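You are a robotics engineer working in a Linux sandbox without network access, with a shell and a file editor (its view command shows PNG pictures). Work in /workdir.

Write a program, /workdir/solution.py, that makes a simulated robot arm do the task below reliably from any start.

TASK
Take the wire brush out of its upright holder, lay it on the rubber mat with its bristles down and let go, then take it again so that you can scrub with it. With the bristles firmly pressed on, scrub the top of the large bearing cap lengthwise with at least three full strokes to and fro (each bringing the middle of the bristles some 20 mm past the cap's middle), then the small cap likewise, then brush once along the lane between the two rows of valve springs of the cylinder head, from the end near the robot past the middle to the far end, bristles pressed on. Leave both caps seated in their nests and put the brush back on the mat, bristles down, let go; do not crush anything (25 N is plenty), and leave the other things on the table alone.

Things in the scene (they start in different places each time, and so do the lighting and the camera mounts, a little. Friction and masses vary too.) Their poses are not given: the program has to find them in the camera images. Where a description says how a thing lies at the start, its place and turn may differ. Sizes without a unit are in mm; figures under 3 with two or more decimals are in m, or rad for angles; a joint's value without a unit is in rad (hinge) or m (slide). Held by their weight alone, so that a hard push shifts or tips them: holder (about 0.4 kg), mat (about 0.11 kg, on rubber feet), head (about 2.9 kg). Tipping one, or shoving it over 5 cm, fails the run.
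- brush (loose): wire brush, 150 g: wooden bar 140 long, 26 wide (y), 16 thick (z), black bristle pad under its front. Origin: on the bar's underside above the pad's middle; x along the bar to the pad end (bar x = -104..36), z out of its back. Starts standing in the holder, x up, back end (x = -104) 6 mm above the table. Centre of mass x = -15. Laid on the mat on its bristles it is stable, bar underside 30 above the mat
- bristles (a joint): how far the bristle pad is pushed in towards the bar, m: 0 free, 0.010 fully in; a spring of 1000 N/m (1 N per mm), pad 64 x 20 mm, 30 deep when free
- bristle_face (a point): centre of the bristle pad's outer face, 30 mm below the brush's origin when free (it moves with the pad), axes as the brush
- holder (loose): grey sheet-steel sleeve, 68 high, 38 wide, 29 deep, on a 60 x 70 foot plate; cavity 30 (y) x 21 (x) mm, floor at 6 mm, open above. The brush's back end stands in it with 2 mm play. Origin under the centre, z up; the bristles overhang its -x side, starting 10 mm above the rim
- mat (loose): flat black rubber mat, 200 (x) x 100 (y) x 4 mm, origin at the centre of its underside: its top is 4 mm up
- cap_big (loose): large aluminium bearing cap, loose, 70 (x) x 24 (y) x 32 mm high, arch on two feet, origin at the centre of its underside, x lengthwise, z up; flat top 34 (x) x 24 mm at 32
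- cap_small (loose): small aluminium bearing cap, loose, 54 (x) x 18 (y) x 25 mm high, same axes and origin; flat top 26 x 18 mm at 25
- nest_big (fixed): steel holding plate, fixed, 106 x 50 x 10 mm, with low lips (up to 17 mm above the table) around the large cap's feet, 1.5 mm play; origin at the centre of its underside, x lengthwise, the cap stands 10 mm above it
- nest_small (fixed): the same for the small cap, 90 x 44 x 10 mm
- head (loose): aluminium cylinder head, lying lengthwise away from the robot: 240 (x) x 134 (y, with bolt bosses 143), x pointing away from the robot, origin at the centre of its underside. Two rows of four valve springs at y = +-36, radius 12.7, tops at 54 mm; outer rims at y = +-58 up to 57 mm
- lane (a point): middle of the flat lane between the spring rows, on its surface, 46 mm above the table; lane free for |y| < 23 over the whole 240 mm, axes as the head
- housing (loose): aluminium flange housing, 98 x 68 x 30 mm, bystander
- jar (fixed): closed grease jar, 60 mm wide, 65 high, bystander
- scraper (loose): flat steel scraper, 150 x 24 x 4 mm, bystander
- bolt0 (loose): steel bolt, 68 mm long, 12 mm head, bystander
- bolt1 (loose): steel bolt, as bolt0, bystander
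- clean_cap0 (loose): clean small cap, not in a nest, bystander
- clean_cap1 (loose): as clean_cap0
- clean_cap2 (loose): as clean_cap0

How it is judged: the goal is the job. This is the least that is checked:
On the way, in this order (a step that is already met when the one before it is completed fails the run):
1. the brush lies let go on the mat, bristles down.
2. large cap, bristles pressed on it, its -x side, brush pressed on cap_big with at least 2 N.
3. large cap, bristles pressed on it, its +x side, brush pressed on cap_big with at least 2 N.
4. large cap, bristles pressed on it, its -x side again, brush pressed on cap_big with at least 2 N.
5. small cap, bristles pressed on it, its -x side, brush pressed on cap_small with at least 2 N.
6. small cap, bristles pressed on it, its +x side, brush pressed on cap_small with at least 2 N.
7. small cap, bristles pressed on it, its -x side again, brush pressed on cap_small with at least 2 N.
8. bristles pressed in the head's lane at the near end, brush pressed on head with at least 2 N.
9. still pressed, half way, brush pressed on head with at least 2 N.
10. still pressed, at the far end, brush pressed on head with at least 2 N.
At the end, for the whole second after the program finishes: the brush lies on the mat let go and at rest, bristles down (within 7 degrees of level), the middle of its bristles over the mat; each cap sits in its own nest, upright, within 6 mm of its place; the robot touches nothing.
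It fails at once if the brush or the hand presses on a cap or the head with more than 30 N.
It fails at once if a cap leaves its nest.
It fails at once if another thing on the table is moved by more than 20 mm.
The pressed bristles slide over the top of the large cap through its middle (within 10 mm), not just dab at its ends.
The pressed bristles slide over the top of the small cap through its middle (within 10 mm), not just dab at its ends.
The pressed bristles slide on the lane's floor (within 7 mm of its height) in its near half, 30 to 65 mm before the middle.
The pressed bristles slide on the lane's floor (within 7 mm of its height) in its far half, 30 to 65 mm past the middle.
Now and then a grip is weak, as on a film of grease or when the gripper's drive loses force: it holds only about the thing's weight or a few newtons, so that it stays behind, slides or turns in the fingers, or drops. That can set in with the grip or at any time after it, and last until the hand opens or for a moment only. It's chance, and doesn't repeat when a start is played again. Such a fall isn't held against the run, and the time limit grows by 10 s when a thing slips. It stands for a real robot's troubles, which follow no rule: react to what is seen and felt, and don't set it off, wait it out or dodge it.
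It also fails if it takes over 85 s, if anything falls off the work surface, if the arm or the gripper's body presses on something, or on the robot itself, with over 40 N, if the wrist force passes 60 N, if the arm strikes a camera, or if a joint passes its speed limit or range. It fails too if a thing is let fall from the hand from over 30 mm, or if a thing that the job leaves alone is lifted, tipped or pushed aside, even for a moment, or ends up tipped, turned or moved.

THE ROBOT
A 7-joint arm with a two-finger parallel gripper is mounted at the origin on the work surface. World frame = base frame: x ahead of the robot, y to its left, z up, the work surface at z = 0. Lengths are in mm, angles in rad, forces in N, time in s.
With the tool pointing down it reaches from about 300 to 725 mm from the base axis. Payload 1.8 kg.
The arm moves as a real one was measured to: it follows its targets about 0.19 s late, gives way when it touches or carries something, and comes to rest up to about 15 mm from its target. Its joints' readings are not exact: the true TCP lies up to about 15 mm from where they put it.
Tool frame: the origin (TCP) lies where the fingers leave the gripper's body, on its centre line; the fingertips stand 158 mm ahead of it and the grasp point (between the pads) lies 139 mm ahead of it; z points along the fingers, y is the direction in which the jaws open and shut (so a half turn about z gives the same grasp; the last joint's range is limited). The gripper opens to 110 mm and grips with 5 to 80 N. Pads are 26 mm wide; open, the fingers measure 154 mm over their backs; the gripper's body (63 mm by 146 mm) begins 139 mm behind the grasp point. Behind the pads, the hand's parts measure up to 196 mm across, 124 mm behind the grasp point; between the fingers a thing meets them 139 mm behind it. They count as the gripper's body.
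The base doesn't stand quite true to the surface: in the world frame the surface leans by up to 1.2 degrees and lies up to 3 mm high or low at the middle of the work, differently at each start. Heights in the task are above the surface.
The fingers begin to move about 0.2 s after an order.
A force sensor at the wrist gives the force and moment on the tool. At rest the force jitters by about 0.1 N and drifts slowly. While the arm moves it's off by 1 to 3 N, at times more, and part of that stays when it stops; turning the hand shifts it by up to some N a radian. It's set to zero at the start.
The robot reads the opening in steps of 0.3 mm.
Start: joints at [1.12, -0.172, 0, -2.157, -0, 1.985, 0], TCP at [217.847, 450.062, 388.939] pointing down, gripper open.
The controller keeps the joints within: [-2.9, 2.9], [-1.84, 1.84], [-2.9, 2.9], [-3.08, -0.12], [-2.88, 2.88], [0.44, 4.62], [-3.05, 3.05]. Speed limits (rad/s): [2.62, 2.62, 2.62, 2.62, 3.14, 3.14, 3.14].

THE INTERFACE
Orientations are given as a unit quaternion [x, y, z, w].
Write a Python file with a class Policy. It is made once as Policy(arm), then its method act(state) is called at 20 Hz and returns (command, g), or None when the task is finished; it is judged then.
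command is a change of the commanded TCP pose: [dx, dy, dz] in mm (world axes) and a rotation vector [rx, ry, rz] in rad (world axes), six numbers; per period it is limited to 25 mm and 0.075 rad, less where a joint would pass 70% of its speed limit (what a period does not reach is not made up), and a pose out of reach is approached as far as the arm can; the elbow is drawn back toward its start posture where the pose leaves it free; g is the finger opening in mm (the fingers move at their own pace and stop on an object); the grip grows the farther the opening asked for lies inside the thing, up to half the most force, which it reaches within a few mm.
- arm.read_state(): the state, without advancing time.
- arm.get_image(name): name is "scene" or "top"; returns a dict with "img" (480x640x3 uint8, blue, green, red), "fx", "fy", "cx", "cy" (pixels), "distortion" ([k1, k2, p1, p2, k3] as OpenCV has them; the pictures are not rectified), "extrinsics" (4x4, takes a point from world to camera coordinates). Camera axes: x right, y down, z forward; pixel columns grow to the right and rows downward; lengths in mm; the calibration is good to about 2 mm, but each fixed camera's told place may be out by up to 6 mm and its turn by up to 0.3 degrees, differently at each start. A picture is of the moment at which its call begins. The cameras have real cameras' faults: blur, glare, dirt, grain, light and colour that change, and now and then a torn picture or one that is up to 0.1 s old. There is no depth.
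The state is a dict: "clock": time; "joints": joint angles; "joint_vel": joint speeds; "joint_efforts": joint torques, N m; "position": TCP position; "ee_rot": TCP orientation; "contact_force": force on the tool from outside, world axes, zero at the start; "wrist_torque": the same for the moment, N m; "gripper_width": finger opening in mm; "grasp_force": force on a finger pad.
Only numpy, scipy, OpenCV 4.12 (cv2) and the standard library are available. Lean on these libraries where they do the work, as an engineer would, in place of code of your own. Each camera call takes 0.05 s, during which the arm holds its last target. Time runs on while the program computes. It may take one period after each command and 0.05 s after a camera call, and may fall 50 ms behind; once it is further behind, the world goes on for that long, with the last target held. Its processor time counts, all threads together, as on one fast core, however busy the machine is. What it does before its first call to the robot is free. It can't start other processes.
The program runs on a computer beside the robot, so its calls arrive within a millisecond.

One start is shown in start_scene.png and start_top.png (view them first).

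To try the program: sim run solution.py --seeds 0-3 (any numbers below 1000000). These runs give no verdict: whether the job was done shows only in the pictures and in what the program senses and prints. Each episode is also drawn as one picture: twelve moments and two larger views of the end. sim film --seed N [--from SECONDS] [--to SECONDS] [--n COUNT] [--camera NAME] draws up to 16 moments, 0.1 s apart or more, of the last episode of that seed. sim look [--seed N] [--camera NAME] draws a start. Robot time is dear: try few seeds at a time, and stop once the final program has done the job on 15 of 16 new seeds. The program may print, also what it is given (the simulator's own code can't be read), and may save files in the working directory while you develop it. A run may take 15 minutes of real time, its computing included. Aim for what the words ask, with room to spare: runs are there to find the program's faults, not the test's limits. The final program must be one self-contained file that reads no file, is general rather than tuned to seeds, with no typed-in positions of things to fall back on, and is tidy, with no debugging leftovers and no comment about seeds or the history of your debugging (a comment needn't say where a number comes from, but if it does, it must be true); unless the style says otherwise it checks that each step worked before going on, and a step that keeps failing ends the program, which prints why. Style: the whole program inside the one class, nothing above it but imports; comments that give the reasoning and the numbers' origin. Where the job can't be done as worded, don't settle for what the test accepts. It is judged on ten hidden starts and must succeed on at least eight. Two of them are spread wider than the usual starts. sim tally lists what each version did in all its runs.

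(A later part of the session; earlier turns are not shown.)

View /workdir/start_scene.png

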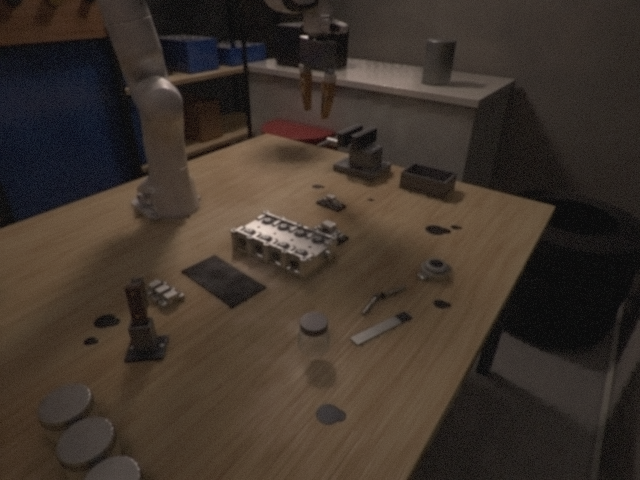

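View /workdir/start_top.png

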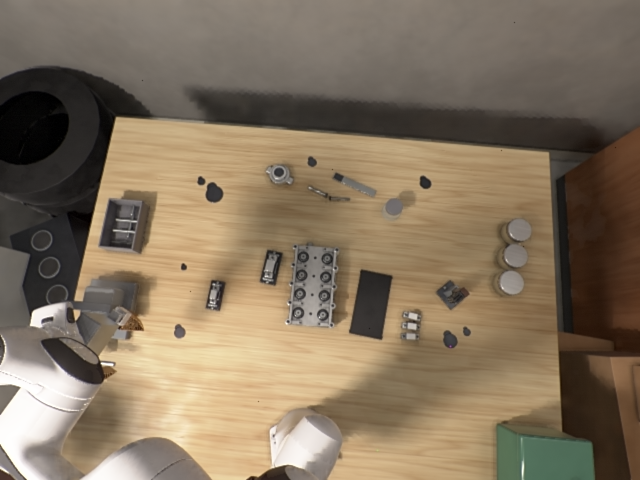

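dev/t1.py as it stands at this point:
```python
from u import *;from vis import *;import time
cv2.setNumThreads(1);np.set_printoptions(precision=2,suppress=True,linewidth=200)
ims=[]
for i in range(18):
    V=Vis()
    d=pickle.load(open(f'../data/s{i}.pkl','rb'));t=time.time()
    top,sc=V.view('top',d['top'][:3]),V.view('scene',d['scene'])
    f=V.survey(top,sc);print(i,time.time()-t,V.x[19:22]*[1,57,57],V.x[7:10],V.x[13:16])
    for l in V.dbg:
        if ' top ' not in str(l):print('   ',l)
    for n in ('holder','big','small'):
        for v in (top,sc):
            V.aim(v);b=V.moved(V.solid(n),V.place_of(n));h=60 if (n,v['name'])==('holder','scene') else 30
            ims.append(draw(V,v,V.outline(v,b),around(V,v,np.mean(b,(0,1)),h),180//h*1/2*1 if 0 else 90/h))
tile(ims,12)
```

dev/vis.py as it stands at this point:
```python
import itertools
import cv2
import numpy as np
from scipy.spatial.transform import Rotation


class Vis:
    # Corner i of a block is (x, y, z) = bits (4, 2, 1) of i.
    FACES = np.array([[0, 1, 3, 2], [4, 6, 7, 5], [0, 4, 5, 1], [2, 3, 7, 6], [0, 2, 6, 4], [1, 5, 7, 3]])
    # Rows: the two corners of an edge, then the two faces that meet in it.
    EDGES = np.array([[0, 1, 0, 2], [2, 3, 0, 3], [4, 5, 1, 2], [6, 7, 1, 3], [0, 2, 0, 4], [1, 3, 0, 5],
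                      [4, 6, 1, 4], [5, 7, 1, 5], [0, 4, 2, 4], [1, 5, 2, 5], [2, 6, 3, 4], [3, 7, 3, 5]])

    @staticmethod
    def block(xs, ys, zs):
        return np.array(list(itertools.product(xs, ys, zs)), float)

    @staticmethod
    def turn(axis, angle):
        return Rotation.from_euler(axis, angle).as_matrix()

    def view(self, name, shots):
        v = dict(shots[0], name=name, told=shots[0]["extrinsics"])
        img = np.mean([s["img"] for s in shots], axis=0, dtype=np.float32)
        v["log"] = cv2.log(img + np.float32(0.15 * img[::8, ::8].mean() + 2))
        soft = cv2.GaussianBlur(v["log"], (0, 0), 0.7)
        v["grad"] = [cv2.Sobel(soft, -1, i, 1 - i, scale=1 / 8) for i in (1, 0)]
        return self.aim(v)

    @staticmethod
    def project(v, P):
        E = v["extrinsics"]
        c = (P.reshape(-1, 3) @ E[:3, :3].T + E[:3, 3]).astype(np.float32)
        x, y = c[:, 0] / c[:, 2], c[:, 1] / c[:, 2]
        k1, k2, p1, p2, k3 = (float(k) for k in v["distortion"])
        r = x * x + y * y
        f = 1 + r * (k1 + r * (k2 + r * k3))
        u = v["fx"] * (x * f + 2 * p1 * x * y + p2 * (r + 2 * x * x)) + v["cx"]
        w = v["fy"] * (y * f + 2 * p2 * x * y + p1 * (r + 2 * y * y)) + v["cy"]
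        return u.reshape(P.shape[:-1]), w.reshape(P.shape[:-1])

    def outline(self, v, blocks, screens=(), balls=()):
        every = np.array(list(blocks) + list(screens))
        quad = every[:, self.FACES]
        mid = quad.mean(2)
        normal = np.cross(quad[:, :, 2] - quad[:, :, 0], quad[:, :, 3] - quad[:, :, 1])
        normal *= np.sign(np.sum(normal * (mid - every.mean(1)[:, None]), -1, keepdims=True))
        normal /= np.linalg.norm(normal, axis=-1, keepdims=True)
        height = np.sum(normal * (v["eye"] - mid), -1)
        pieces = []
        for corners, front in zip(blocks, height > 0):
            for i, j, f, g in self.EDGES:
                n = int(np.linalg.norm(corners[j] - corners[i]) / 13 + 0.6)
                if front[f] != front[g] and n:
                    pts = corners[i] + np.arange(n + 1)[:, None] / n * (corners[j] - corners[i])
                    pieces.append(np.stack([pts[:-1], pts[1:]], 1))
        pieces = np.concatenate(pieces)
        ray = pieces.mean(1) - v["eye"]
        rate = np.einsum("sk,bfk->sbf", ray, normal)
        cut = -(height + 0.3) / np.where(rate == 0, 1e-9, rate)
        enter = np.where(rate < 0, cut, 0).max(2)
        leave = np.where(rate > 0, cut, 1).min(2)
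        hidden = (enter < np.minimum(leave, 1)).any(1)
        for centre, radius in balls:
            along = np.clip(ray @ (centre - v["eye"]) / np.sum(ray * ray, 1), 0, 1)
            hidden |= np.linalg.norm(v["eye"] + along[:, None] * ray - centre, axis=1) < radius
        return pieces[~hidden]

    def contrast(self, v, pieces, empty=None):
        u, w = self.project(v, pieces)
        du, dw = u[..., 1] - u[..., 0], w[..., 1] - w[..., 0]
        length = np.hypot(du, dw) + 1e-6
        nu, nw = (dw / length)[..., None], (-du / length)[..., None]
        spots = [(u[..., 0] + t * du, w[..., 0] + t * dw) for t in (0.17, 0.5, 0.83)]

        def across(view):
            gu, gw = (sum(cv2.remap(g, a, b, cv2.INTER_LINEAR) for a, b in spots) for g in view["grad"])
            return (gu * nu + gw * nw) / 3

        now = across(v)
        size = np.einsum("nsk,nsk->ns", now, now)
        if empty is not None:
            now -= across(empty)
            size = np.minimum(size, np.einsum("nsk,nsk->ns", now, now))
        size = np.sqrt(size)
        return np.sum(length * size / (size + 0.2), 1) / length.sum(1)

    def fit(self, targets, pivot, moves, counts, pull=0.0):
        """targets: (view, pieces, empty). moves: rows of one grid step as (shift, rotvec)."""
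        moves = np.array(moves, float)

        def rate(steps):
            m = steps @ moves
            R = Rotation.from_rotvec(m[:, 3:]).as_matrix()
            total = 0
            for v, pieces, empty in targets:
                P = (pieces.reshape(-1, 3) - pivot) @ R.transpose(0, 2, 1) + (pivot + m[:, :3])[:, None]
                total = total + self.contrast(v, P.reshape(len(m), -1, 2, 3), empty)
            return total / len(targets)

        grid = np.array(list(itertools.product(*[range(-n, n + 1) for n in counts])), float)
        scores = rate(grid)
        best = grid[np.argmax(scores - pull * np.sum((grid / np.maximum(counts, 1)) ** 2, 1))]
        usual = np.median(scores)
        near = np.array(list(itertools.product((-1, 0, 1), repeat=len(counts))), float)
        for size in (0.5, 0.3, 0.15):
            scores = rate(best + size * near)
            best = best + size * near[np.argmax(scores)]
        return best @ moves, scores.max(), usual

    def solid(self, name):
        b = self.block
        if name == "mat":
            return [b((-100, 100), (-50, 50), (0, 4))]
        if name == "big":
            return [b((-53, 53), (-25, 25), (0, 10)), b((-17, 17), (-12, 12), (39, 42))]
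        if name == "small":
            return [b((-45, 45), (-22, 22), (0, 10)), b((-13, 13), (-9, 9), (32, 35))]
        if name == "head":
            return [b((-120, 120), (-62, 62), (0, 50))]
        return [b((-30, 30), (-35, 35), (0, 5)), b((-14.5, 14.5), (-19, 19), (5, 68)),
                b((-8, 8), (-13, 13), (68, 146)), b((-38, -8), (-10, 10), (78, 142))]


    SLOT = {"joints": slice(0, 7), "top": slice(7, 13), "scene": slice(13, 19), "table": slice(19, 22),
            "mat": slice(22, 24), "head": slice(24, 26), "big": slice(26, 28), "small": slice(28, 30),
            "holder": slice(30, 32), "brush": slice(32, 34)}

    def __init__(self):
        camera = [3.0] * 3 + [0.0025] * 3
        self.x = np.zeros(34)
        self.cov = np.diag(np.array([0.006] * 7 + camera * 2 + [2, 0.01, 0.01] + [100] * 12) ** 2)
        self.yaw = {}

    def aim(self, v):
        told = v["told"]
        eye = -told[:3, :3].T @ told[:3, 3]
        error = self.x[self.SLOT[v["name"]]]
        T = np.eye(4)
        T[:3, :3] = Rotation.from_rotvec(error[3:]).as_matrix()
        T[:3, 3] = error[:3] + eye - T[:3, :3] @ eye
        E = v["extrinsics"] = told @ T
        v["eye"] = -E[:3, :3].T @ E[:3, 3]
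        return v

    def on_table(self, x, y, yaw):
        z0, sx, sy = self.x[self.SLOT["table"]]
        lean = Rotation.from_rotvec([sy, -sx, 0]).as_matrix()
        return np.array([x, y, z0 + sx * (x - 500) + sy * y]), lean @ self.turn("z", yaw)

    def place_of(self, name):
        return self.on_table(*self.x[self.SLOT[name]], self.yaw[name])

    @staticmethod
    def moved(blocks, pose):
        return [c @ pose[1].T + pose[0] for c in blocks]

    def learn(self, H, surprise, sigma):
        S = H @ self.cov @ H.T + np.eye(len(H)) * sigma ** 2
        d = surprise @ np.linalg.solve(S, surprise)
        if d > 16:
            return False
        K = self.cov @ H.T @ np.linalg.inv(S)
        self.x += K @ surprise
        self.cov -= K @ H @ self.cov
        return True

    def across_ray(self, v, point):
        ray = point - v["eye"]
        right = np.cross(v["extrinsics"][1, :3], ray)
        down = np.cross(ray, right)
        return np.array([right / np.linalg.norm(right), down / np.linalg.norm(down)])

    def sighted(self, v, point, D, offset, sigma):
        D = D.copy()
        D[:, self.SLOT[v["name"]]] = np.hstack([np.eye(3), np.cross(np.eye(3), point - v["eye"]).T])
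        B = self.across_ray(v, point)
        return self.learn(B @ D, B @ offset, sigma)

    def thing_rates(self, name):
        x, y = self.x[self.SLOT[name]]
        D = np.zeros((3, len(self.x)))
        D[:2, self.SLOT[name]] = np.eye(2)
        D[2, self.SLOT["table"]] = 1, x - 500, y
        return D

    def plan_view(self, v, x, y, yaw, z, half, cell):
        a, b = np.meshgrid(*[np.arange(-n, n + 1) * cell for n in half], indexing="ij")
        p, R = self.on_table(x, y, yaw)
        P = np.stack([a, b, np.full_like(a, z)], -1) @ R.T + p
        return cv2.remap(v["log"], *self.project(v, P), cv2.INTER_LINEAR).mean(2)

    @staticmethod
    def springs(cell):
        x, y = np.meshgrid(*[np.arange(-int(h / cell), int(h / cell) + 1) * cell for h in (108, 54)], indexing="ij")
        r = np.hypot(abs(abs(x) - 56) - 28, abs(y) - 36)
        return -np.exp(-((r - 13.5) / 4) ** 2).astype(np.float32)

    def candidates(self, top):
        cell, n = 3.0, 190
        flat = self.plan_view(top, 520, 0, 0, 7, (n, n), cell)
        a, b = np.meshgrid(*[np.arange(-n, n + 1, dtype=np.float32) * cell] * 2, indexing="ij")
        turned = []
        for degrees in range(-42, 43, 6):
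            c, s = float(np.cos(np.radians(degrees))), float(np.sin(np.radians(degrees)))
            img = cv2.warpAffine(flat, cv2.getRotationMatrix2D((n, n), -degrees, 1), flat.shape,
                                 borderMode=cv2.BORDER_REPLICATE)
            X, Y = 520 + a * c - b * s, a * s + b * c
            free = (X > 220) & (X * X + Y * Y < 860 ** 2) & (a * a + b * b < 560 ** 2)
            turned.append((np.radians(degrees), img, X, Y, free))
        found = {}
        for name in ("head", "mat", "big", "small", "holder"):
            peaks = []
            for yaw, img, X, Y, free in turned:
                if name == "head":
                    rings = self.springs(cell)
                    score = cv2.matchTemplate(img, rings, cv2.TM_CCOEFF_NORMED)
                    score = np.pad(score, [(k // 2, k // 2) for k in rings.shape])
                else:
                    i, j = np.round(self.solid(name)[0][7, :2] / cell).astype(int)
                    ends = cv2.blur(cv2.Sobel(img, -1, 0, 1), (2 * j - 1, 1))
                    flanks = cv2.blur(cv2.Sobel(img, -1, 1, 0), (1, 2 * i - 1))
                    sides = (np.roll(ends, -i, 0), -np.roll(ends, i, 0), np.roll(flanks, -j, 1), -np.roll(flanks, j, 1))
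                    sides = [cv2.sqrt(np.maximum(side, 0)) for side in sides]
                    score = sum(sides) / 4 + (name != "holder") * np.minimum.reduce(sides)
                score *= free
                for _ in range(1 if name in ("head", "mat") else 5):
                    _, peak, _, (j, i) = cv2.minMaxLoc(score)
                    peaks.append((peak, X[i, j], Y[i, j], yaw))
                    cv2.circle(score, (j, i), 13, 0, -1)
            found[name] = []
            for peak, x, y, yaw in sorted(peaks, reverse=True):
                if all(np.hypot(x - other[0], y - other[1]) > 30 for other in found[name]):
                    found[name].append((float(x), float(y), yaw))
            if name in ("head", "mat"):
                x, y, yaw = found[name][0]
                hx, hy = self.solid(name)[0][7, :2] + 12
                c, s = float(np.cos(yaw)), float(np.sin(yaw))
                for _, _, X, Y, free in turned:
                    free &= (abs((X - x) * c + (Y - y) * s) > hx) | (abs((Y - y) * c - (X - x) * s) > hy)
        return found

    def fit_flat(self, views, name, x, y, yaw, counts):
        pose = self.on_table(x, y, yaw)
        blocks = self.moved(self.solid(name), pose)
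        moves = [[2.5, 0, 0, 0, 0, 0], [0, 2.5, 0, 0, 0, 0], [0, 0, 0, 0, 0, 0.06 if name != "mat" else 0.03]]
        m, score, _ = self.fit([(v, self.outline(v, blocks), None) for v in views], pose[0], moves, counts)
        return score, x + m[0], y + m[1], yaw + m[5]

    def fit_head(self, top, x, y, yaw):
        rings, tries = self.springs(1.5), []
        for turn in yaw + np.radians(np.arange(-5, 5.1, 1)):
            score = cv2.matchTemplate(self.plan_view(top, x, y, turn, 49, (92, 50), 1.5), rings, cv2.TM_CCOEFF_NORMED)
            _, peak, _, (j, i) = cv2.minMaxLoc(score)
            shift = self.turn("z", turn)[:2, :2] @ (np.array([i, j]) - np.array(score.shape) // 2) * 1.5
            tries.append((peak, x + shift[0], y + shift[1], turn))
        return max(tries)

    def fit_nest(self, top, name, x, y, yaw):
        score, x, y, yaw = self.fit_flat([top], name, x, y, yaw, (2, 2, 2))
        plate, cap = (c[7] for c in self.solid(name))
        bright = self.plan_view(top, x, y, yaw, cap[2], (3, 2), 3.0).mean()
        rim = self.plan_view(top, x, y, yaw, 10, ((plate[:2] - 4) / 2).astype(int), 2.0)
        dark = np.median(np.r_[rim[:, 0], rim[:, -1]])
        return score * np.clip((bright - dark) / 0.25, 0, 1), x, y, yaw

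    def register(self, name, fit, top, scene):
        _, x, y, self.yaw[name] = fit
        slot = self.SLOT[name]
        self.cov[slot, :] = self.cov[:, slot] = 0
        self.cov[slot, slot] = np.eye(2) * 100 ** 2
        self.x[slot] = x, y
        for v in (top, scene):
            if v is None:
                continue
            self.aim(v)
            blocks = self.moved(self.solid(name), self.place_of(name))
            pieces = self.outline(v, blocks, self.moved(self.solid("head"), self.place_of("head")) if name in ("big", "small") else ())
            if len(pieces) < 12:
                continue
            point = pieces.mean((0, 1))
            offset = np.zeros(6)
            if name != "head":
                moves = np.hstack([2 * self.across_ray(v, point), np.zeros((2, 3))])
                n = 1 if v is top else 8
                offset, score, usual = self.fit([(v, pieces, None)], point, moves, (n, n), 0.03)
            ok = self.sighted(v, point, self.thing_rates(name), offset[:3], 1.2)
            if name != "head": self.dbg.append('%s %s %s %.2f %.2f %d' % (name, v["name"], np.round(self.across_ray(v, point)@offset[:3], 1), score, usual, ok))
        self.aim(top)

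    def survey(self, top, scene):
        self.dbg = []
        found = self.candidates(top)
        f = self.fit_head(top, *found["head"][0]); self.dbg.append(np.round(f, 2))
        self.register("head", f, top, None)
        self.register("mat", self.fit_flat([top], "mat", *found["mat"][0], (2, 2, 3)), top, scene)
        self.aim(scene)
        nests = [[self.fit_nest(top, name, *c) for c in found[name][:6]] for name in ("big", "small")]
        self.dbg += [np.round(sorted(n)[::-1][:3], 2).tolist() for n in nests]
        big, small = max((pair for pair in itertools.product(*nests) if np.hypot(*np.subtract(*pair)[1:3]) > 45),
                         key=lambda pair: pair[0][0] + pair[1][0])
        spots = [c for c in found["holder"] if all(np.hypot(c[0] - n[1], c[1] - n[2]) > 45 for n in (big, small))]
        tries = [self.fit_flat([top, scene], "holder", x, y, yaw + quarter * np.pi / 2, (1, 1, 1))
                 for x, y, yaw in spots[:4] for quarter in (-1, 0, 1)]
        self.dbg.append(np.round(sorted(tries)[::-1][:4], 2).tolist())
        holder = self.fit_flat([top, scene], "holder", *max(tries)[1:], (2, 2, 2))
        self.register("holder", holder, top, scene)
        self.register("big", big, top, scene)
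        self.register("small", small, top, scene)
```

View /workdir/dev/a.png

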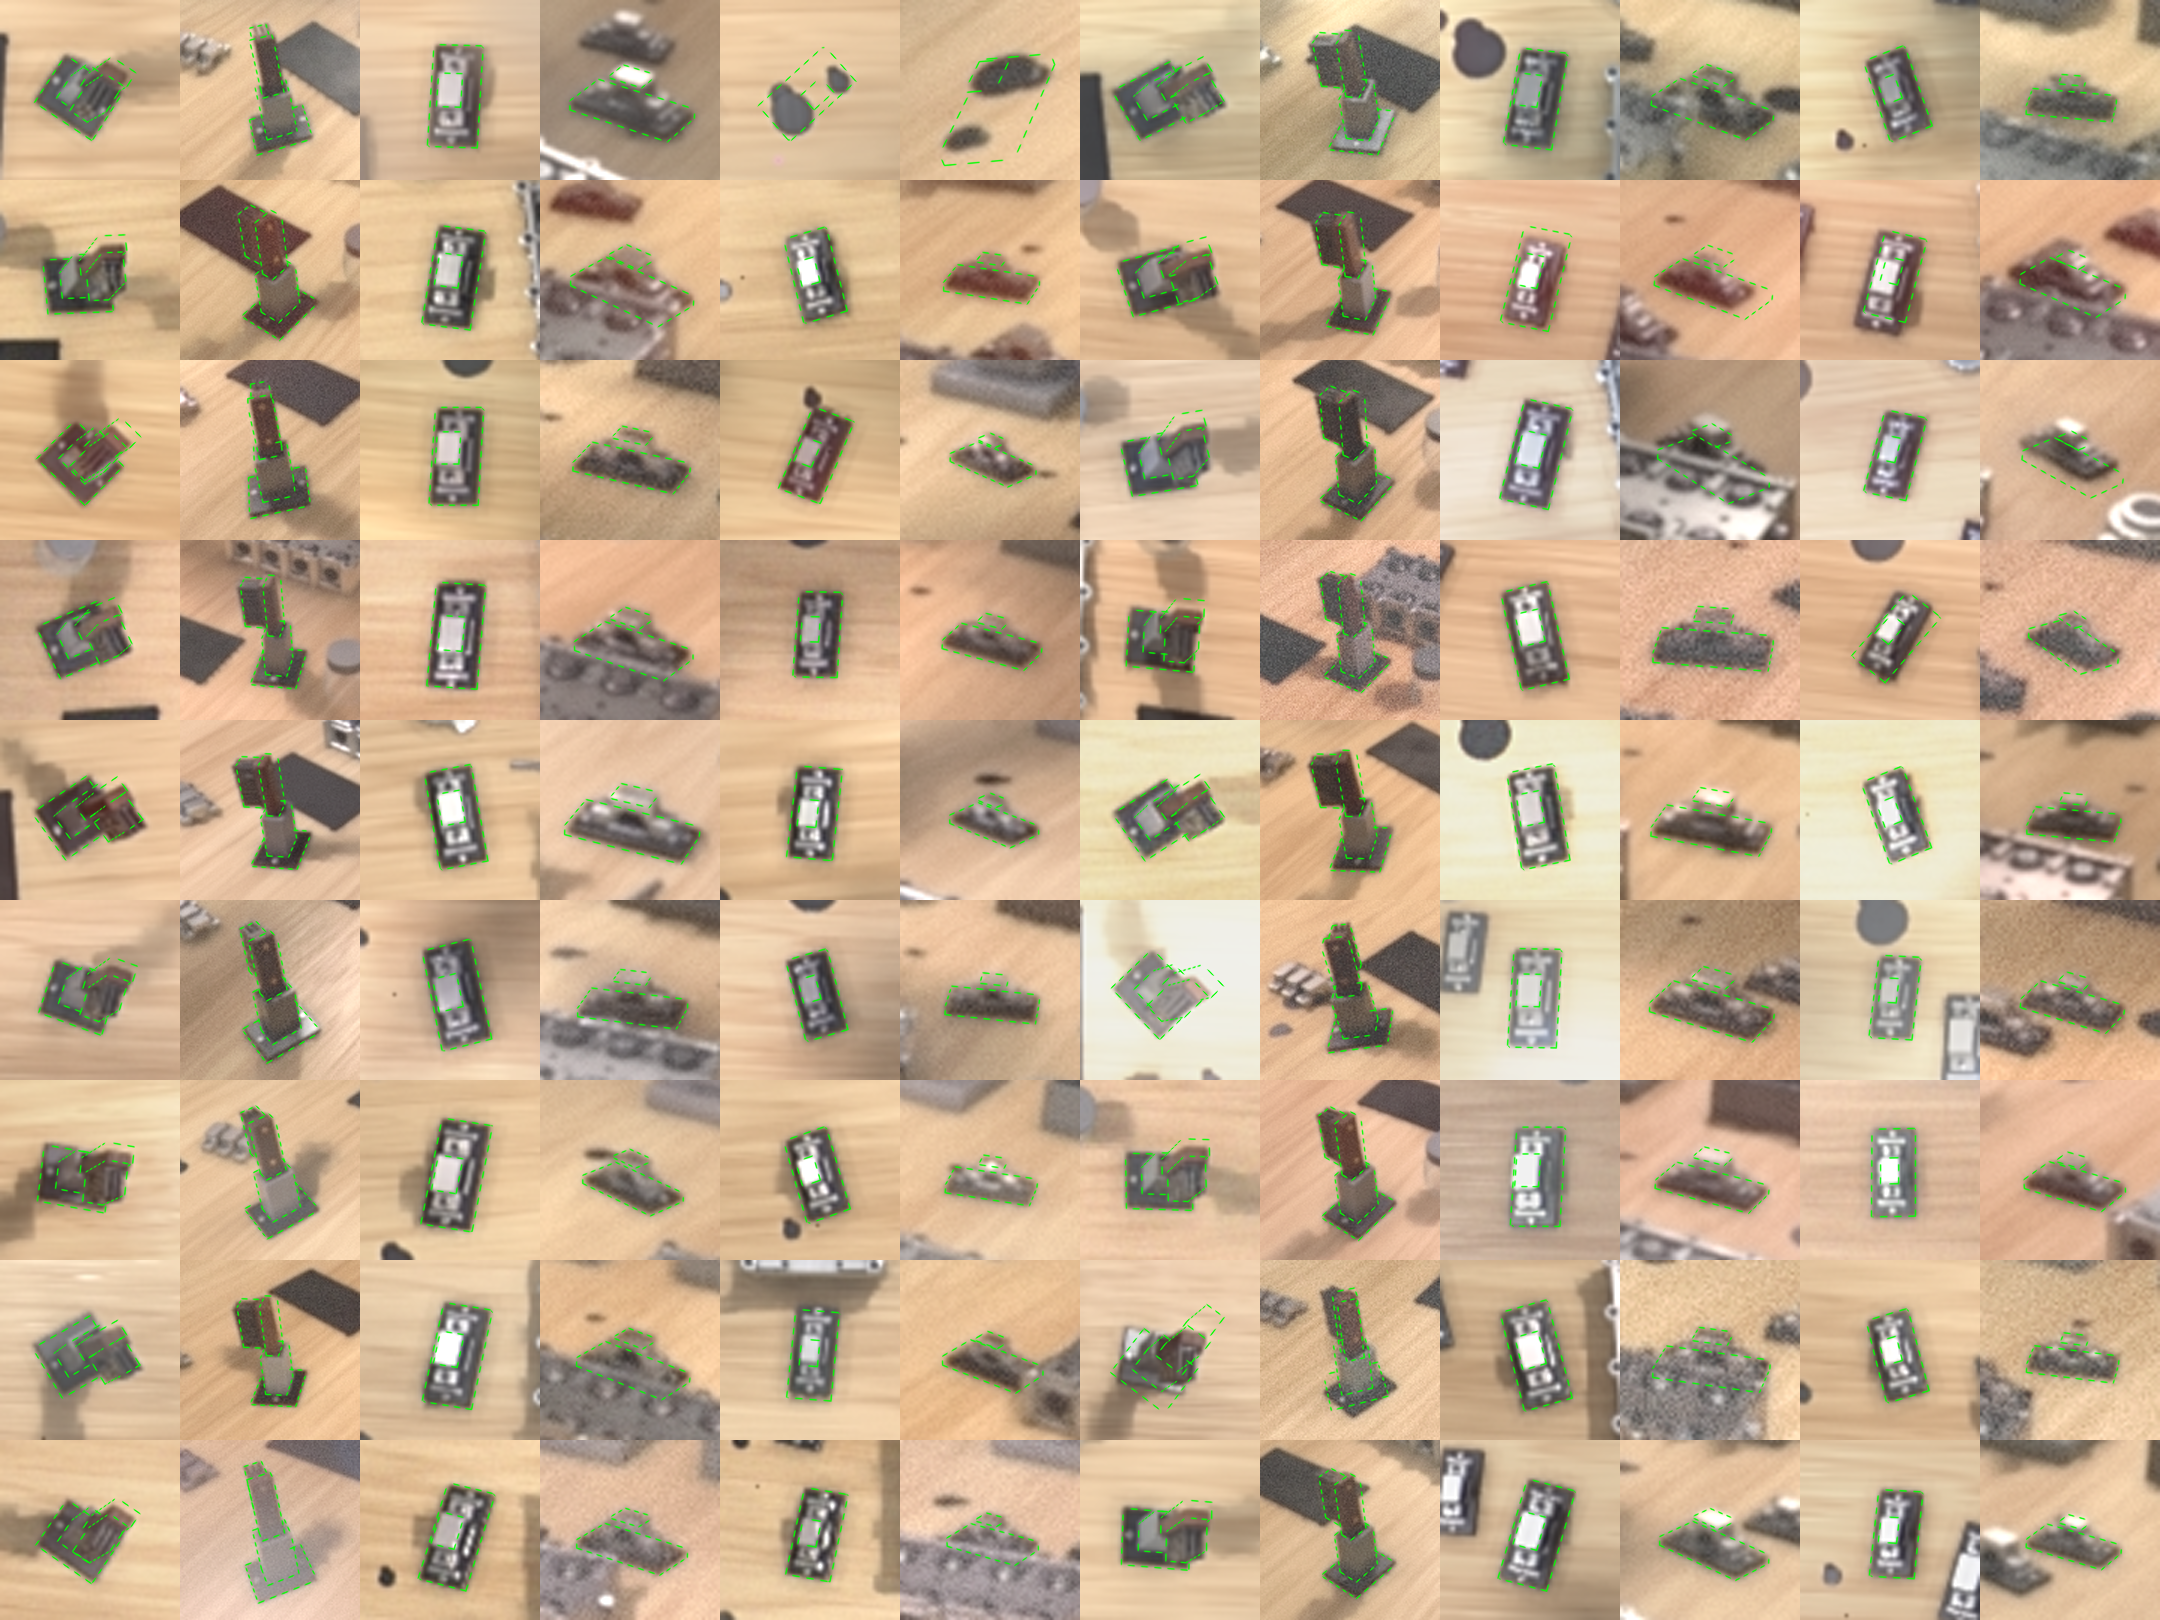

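```bash
cd /workdir/dev; python3 - <<'E'
s=open('vis.py').read()
s=s.replace("cv2.INTER_LINEAR).mean(2)\n","cv2.INTER_LINEAR)\n")
s=s.replace("(92, 50), 1.5), rings","(92, 50), 1.5).mean(2), rings").replace("(int), 2.0)\n","(int), 2.0).mean(2)\n")
s=s.replace("flat = self.plan_view(top, 520, 0, 0, 7, (n, n), cell)","flat = self.plan_view(top, 520, 0, 0, 7, (n, n), cell) @ np.float32([-0.6, 0.4, 1.2])")
s=s.replace('''                    sides = (np.roll(ends, -i, 0), -np.roll(ends, i, 0), np.roll(flanks, -j, 1), -np.roll(flanks, j, 1))
                    sides = [cv2.sqrt(np.maximum(side, 0)) for side in sides]
''','''                    sides = (np.roll(ends, -i, 0), -np.roll(ends, i, 0), np.roll(flanks, -j, 1), -np.roll(flanks, j, 1))
                    sides = [cv2.sqrt(np.maximum(cv2.dilate(side, None), 0)) for side in sides]
''')
s=s.replace('''        return [b((-30, 30), (-35, 35), (0, 5)), b((-14.5, 14.5), (-19, 19), (5, 68)),
                b((-8, 8), (-13, 13), (68, 146)), b((-38, -8), (-10, 10), (78, 142))]''','''        stand = [b((-30, 30), (-35, 35), (0, 5)), b((-14.5, 14.5), (-19, 19), (5, 68))]
        brush = [b((-8, 8), (-13, 13), (68, 146)), b((-38, -8), (-10, 10), (78, 142))]
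        return stand + [(c - (0, 0, 37)) @ self.turn("y", -0.05).T + (0, 0, 37) for c in brush]''')
s=s.replace('''        nests = [[self.fit_nest(top, name, *c) for c in found[name][:6]] for''','''        nests = [[self.fit_nest(top, name, *c) for c in found[name][:6]] for''')
s=s.replace("self.fit_flat([top], name, x, y, yaw, (2, 2, 2))","self.fit_flat([top], name, x, y, yaw, (2, 2, 3))")
s=s.replace('''yaw + quarter * np.pi / 2, (1, 1, 1))''','''yaw + quarter * np.pi / 2, (3, 3, 1))''')
s=s.replace("offset[:3], 1.2)","offset[:3], 3.5 if v is scene and name in ('big', 'small') else 1.2)")
s+='''        p, R = self.place_of("holder")
        blocks = self.moved(self.solid("holder"), (p, R))
        m, sc, _ = self.fit([(v, self.outline(self.aim(v), blocks[2:], blocks[:2]), None) for v in (top, scene)], p + (0, 0, 37), np.hstack([np.zeros((3, 3)), 0.02 * R.T]), (3, 3, 3))
        self.dbg.append(('lean', np.degrees(R.T @ m[3:]), sc))
'''
open('vis.py','w').write(s)
E
OMP_NUM_THREADS=1 python3 t1.py | grep -v 'scene'
```

View /workdir/dev/a.png

```text
0 0.8006958961486816 [ 1.08 -0.    0.56] [ 1.97  0.14 -0.54] [-1.98 -0.14  2.97]
    [  0.79 600.56 -37.12  -0.1 ]
    [[0.6, 550.12, 200.0, -0.06], [0.32, 718.99, 383.12, 0.97], [0.32, 489.51, 311.54, 0.1]]
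    [[0.48, 556.5, 200.62, -0.06], [0.41, 483.7, 313.27, 0.1], [0.28, 719.47, 375.14, 0.74]]
    [[0.46, 536.27, -342.03, -0.62], [0.33, 536.4, -340.53, 1.06], [0.29, 535.9, -347.53, -2.09], [0.23, 713.58, 373.77, -0.62]]
    ('lean', array([-0.4 , -1.15, -3.04]), np.float32(0.4581466))
1 0.7444555759429932 [-1.24 -0.19  0.33] [-0.72  1.86 -0.74] [ 0.72 -1.87 -2.05]
    [  0.83 537.92 151.66  -0.02]
    [[0.58, 640.38, 300.88, -0.16], [0.46, 487.55, 366.8, 0.35], [0.37, 716.64, 379.43, 0.63]]
    [[0.61, 494.35, 368.57, 0.34], [0.49, 635.23, 299.43, -0.25], [0.41, 710.62, 377.77, 0.76]]
    [[0.45, 552.19, -352.55, 0.43], [0.3, 549.44, -351.3, -1.05], [0.29, 546.44, -350.92, 1.99], [0.28, 557.25, -374.12, -0.12]]
    ('lean', array([ 1.32, -0.97, -4.01]), np.float32(0.40940958))
2 0.7170164585113525 [0.38 0.15 0.48] [1.08 0.12 0.49] [-1.09 -0.12  0.37]
    [  0.83 547.01  38.69   0.03]
    [[0.67, 578.09, 188.87, -0.22], [0.47, 459.75, 319.79, 0.22], [0.36, 727.87, 377.64, 0.71]]
    [[0.6, 464.13, 322.35, 0.2], [0.56, 581.77, 185.68, -0.3], [0.17, 324.06, -430.66, -0.88]]
    [[0.47, 638.61, -328.98, -0.05], [0.34, 632.86, -325.73, 1.52], [0.31, 643.98, -337.73, -1.71], [0.25, 719.75, 201.0, 0.06]]
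    ('lean', array([ 0.17,  0.17, -1.89]), np.float32(0.36208433))
3 0.7198238372802734 [-0.42  0.36 -0.05] [-0.45  0.16  0.44] [ 0.45 -0.16 -1.38]
    [  0.85 628.63  14.07   0.14]
    [[0.61, 523.72, 171.57, -0.13], [0.43, 560.46, 286.86, -0.11], [0.19, 615.66, -337.84, -0.86]]
    [[0.52, 556.65, 288.72, -0.14], [0.5, 524.3, 169.25, -0.21], [0.4, 352.0, -333.75, 0.05]]
    [[0.47, 606.71, -325.99, 0.36], [0.33, 606.34, -324.62, -1.14], [0.32, 602.09, -325.99, 1.77], [0.27, 343.71, -329.25, -1.71]]
    ('lean', array([ 0.34, -1.55, -4.53]), np.float32(0.46926492))
4 0.7520778179168701 [ 0.73 -0.38  0.25] [ 0.64 -1.07 -0.04] [-0.64  1.07  1.68]
    [  0.84 659.44  29.21  -0.05]
    [[0.63, 575.87, 353.6, 0.07], [0.5, 395.55, 405.09, -0.28], [0.38, 712.56, 374.07, 0.72]]
    [[0.64, 389.3, 407.18, -0.25], [0.55, 572.25, 353.12, 0.05], [0.39, 710.44, 372.21, 0.77]]
    [[0.45, 578.17, -369.22, -0.76], [0.32, 581.92, -366.72, 0.82], [0.31, 575.55, -374.22, -2.3], [0.26, 692.07, 354.49, -0.62]]
    ('lean', array([-0.97, -0.97,  1.78]), np.float32(0.44297215))
5 0.757469892501831 [-0.87 -0.06  0.56] [-0.68  0.61 -0.19] [ 0.68 -0.61 -1.76]
    [  0.85 486.79  14.61   0.1 ]
    [[0.65, 470.69, 163.62, -0.31], [0.47, 599.13, 243.54, -0.3], [0.19, 717.55, 377.97, 0.93]]
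    [[0.64, 605.78, 241.22, -0.31], [0.53, 471.54, 164.69, -0.31], [0.1, 317.58, -431.98, -0.91]]
    [[0.48, 630.38, -329.38, 0.04], [0.33, 629.12, -326.12, 1.69], [0.31, 629.5, -326.5, -1.45], [0.25, 708.77, 373.89, -0.51]]
    ('lean', array([-0.4 , -1.89, -3.38]), np.float32(0.47594622))
6 0.7730634212493896 [ 0.31 -0.21 -0.  ] [ 0.11 -0.91  0.29] [-0.11  0.91  0.4 ]
    [  0.86 460.56   5.9    0.09]
    [[0.69, 415.38, 167.88, -0.04], [0.49, 567.75, 340.62, 0.0], [0.38, 717.29, 376.45, 0.68]]
    [[0.65, 573.12, 340.25, 0.01], [0.58, 415.25, 165.75, 0.01], [0.28, 713.54, 374.82, 0.71]]
    [[0.48, 590.51, -235.12, 0.44], [0.33, 586.01, -232.24, 2.11], [0.31, 597.51, -244.24, -1.03], [0.26, 696.95, 369.97, 0.95]]
    ('lean', array([-0.23, -0.97,  0.74]), np.float32(0.43861258))
7 0.6599061489105225 [0.3  0.1  0.57] [-0.25 -0.3  -0.58] [0.25 0.3  1.26]
    [  0.83 599.48 -73.68   0.02]
    [[0.65, 540.99, 190.06, 0.34], [0.49, 593.86, 321.98, -0.33], [0.35, 712.79, 382.7, 0.97]]
    [[0.62, 589.69, 322.12, -0.32], [0.53, 532.23, 184.84, 0.28], [0.36, 319.81, -431.11, -0.93]]
    [[0.47, 571.75, -225.38, -0.02], [0.32, 567.62, -222.88, 1.67], [0.31, 568.5, -223.38, -1.45], [0.26, 302.9, -394.52, -1.12]]
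    ('lean', array([ 0.4 , -2.46, -3.67]), np.float32(0.4646577))
8 0.693584680557251 [-0.8  -0.08 -0.09] [-1.34 -0.67  0.76] [ 1.34  0.67 -2.55]
    [  0.84 509.5  -14.87  -0.02]
    [[0.69, 670.06, 168.24, 0.1], [0.48, 329.66, 295.22, -0.13], [0.41, 722.93, 372.36, 0.71]]
    [[0.67, 336.67, 293.54, -0.16], [0.58, 675.26, 164.18, 0.1], [0.41, 720.91, 370.75, 0.76]]
    [[0.51, 519.65, -303.01, 0.47], [0.37, 513.03, -302.89, 1.89], [0.36, 517.65, -304.64, -1.24], [0.33, 516.56, -328.81, -0.43]]
    ('lean', array([ 0.17, -0.97, -1.15]), np.float32(0.49134827))
9 0.7613768577575684 [ 0.8  -0.06 -0.14] [2.28 0.39 0.32] [-2.29 -0.39  1.48]
    [  0.86 471.04 106.55   0.09]
    [[0.65, 607.09, 299.1, 0.17], [0.37, 723.64, 373.88, 0.62], [0.11, 570.78, -334.17, -0.89]]
    [[0.6, 445.52, 305.95, 0.34], [0.59, 611.89, 301.4, 0.16], [0.41, 717.62, 372.64, 0.74]]
    [[0.51, 561.98, -325.75, 0.52], [0.35, 556.6, -323.5, 2.03], [0.34, 558.6, -329.38, -1.07], [0.29, 567.99, -348.93, 0.09]]
    ('lean', array([ 0.  , -0.97, -1.38]), np.float32(0.49167502))
10 0.683586597442627 [ 0.23 -0.48  0.6 ] [-0.88 -1.18 -0.49] [0.88 1.18 1.02]
    [  0.85 456.04 121.38   0.12]
    [[0.62, 397.45, 316.44, 0.28], [0.48, 584.31, 350.24, 0.32], [0.31, 716.53, 382.48, 0.97]]
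    [[0.67, 581.46, 348.56, 0.32], [0.51, 407.28, 317.04, 0.34], [0.41, 719.71, 375.81, 0.76]]
    [[0.46, 585.55, -376.53, -0.34], [0.32, 585.67, -373.66, 1.34], [0.3, 587.3, -383.16, -1.92], [0.26, 712.31, 372.19, -0.62]]
    ('lean', array([ 0.57, -0.74, -2.86]), np.float32(0.4567992))
11 0.7559058666229248 [-0.76 -0.04 -0.09] [-0.56  0.6   0.25] [ 0.57 -0.6  -1.96]
    [  0.9  516.96 -99.73   0.09]
    [[0.54, 558.5, 249.38, 0.04], [0.36, 610.23, 332.02, 0.04], [0.31, 713.57, 372.16, 0.63]]
    [[0.53, 603.88, 331.25, 0.0], [0.44, 565.0, 247.0, 0.12], [0.23, 708.32, 370.54, 0.75]]
    [[0.43, 413.23, -413.51, -0.81], [0.28, 402.11, -412.76, -2.27], [0.27, 410.73, -407.64, 0.81], [0.23, 686.85, 355.77, -0.85]]
    ('lean', array([-1.32, -2.29,  4.53]), np.float32(0.42669958))
12 0.6789674758911133 [-0.9   0.19 -0.22] [-0.6   0.67  0.45] [ 0.6  -0.67 -2.48]
    [  0.85 597.92 109.71  -0.02]
    [[0.66, 339.82, 338.9, -0.22], [0.48, 501.66, 390.76, 0.33], [0.32, 716.27, 381.33, 0.97]]
    [[0.66, 508.41, 392.37, 0.28], [0.57, 333.57, 339.78, -0.29], [0.4, 719.25, 374.21, 0.75]]
    [[0.46, 496.35, -380.47, -0.27], [0.3, 491.73, -372.97, 1.29], [0.28, 488.48, -377.22, -1.78], [0.25, 705.02, 363.14, -0.51]]
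    ('lean', array([ 1.15, -1.72, -2.86]), np.float32(0.47878277))
13 0.6054420471191406 [ 0.1  -0.06  0.28] [1.41 0.95 0.13] [-1.41 -0.95  0.1 ]
    [  0.79 642.85 136.82  -0.03]
    [[0.46, 570.0, 394.0, 0.06], [0.39, 416.16, 174.64, 0.01], [0.15, 654.75, -306.38, 0.19]]
    [[0.5, 411.62, 175.75, 0.02], [0.41, 569.62, 392.88, 0.0], [0.1, 319.92, -435.01, -0.88]]
    [[0.49, 629.38, -322.38, -0.05], [0.31, 622.75, -317.38, 1.45], [0.29, 633.12, -328.62, -1.56], [0.2, 740.64, -31.49, -0.21]]
    ('lean', array([ 0.74, -0.97, -4.53]), np.float32(0.48413128))
14 0.5191555023193359 [-0.03 -0.06 -0.1 ] [ 0.28  0.38 -0.14] [-0.28 -0.38  0.07]
    [  0.86 604.08 169.34   0.02]
    [[0.63, 540.28, 332.18, -0.13], [0.45, 413.0, 166.38, -0.07], [0.35, 715.28, 380.16, 0.66]]
    [[0.61, 407.75, 167.88, -0.05], [0.52, 531.88, 333.5, -0.19], [0.29, 711.85, 378.76, 0.77]]
    [[0.47, 502.04, -270.01, 0.54], [0.33, 498.79, -271.76, -1.05], [0.32, 497.54, -270.88, 2.16], [0.26, 319.25, -324.12, -1.61]]
    ('lean', array([-0.57, -0.97,  2.69]), np.float32(0.45911112))
15 0.619483232498169 [-0.88 -0.02  0.84] [-0.6   1.26 -0.75] [ 0.61 -1.27 -1.23]
    [  0.88 442.32  50.55   0.12]
    [[0.6, 451.35, 201.6, 0.31], [0.46, 499.33, 325.22, 0.33], [0.27, 715.4, 382.58, 0.93]]
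    [[0.62, 494.69, 324.74, 0.34], [0.51, 451.11, 204.23, 0.28], [0.2, 717.12, 375.3, 0.75]]
    [[0.41, 566.02, -335.2, -0.2], [0.3, 565.15, -331.45, 1.33], [0.28, 554.65, -339.7, -1.66], [0.25, 703.98, 366.96, 1.06]]
    ('lean', array([ 0.  , -0.23, -1.38]), np.float32(0.47124723))
16 0.6302652359008789 [ 0.13  0.11 -0.29] [-1.79 -2.65  0.57] [ 1.79  2.66 -0.28]
    [  0.85 431.69 153.4    0.14]
    [[0.63, 501.08, 350.15, -0.15], [0.47, 354.55, 324.61, -0.04], [0.29, 713.32, 378.84, 0.97]]
    [[0.65, 360.88, 324.62, -0.06], [0.52, 494.08, 352.98, -0.2], [0.43, 717.7, 372.86, 0.78]]
    [[0.39, 594.84, -377.21, -0.55], [0.27, 698.48, 365.86, 1.06], [0.27, 699.73, 355.11, -0.51], [0.25, 694.73, 360.49, -2.09]]
    ('lean', array([-0.  , -0.34, -0.4 ]), np.float32(0.41125792))
17 0.6298785209655762 [-1.12 -0.07  1.04] [-1.61  0.87 -0.66] [ 1.62 -0.88 -1.85]
    [  0.85 482.34 -13.93  -0.14]
    [[0.61, 451.34, 275.5, -0.22], [0.49, 486.25, 361.25, -0.02], [0.39, 711.5, 385.89, 0.97]]
    [[0.62, 492.88, 361.25, -0.02], [0.54, 457.71, 272.13, -0.14], [0.39, 714.73, 378.3, 0.73]]
    [[0.5, 578.62, -326.25, -0.06], [0.34, 574.38, -322.0, 1.48], [0.31, 579.0, -324.5, -1.45], [0.26, 701.13, 365.86, -0.51]]
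    ('lean', array([ 0.  , -1.55, -3.38]), np.float32(0.4612267))
```

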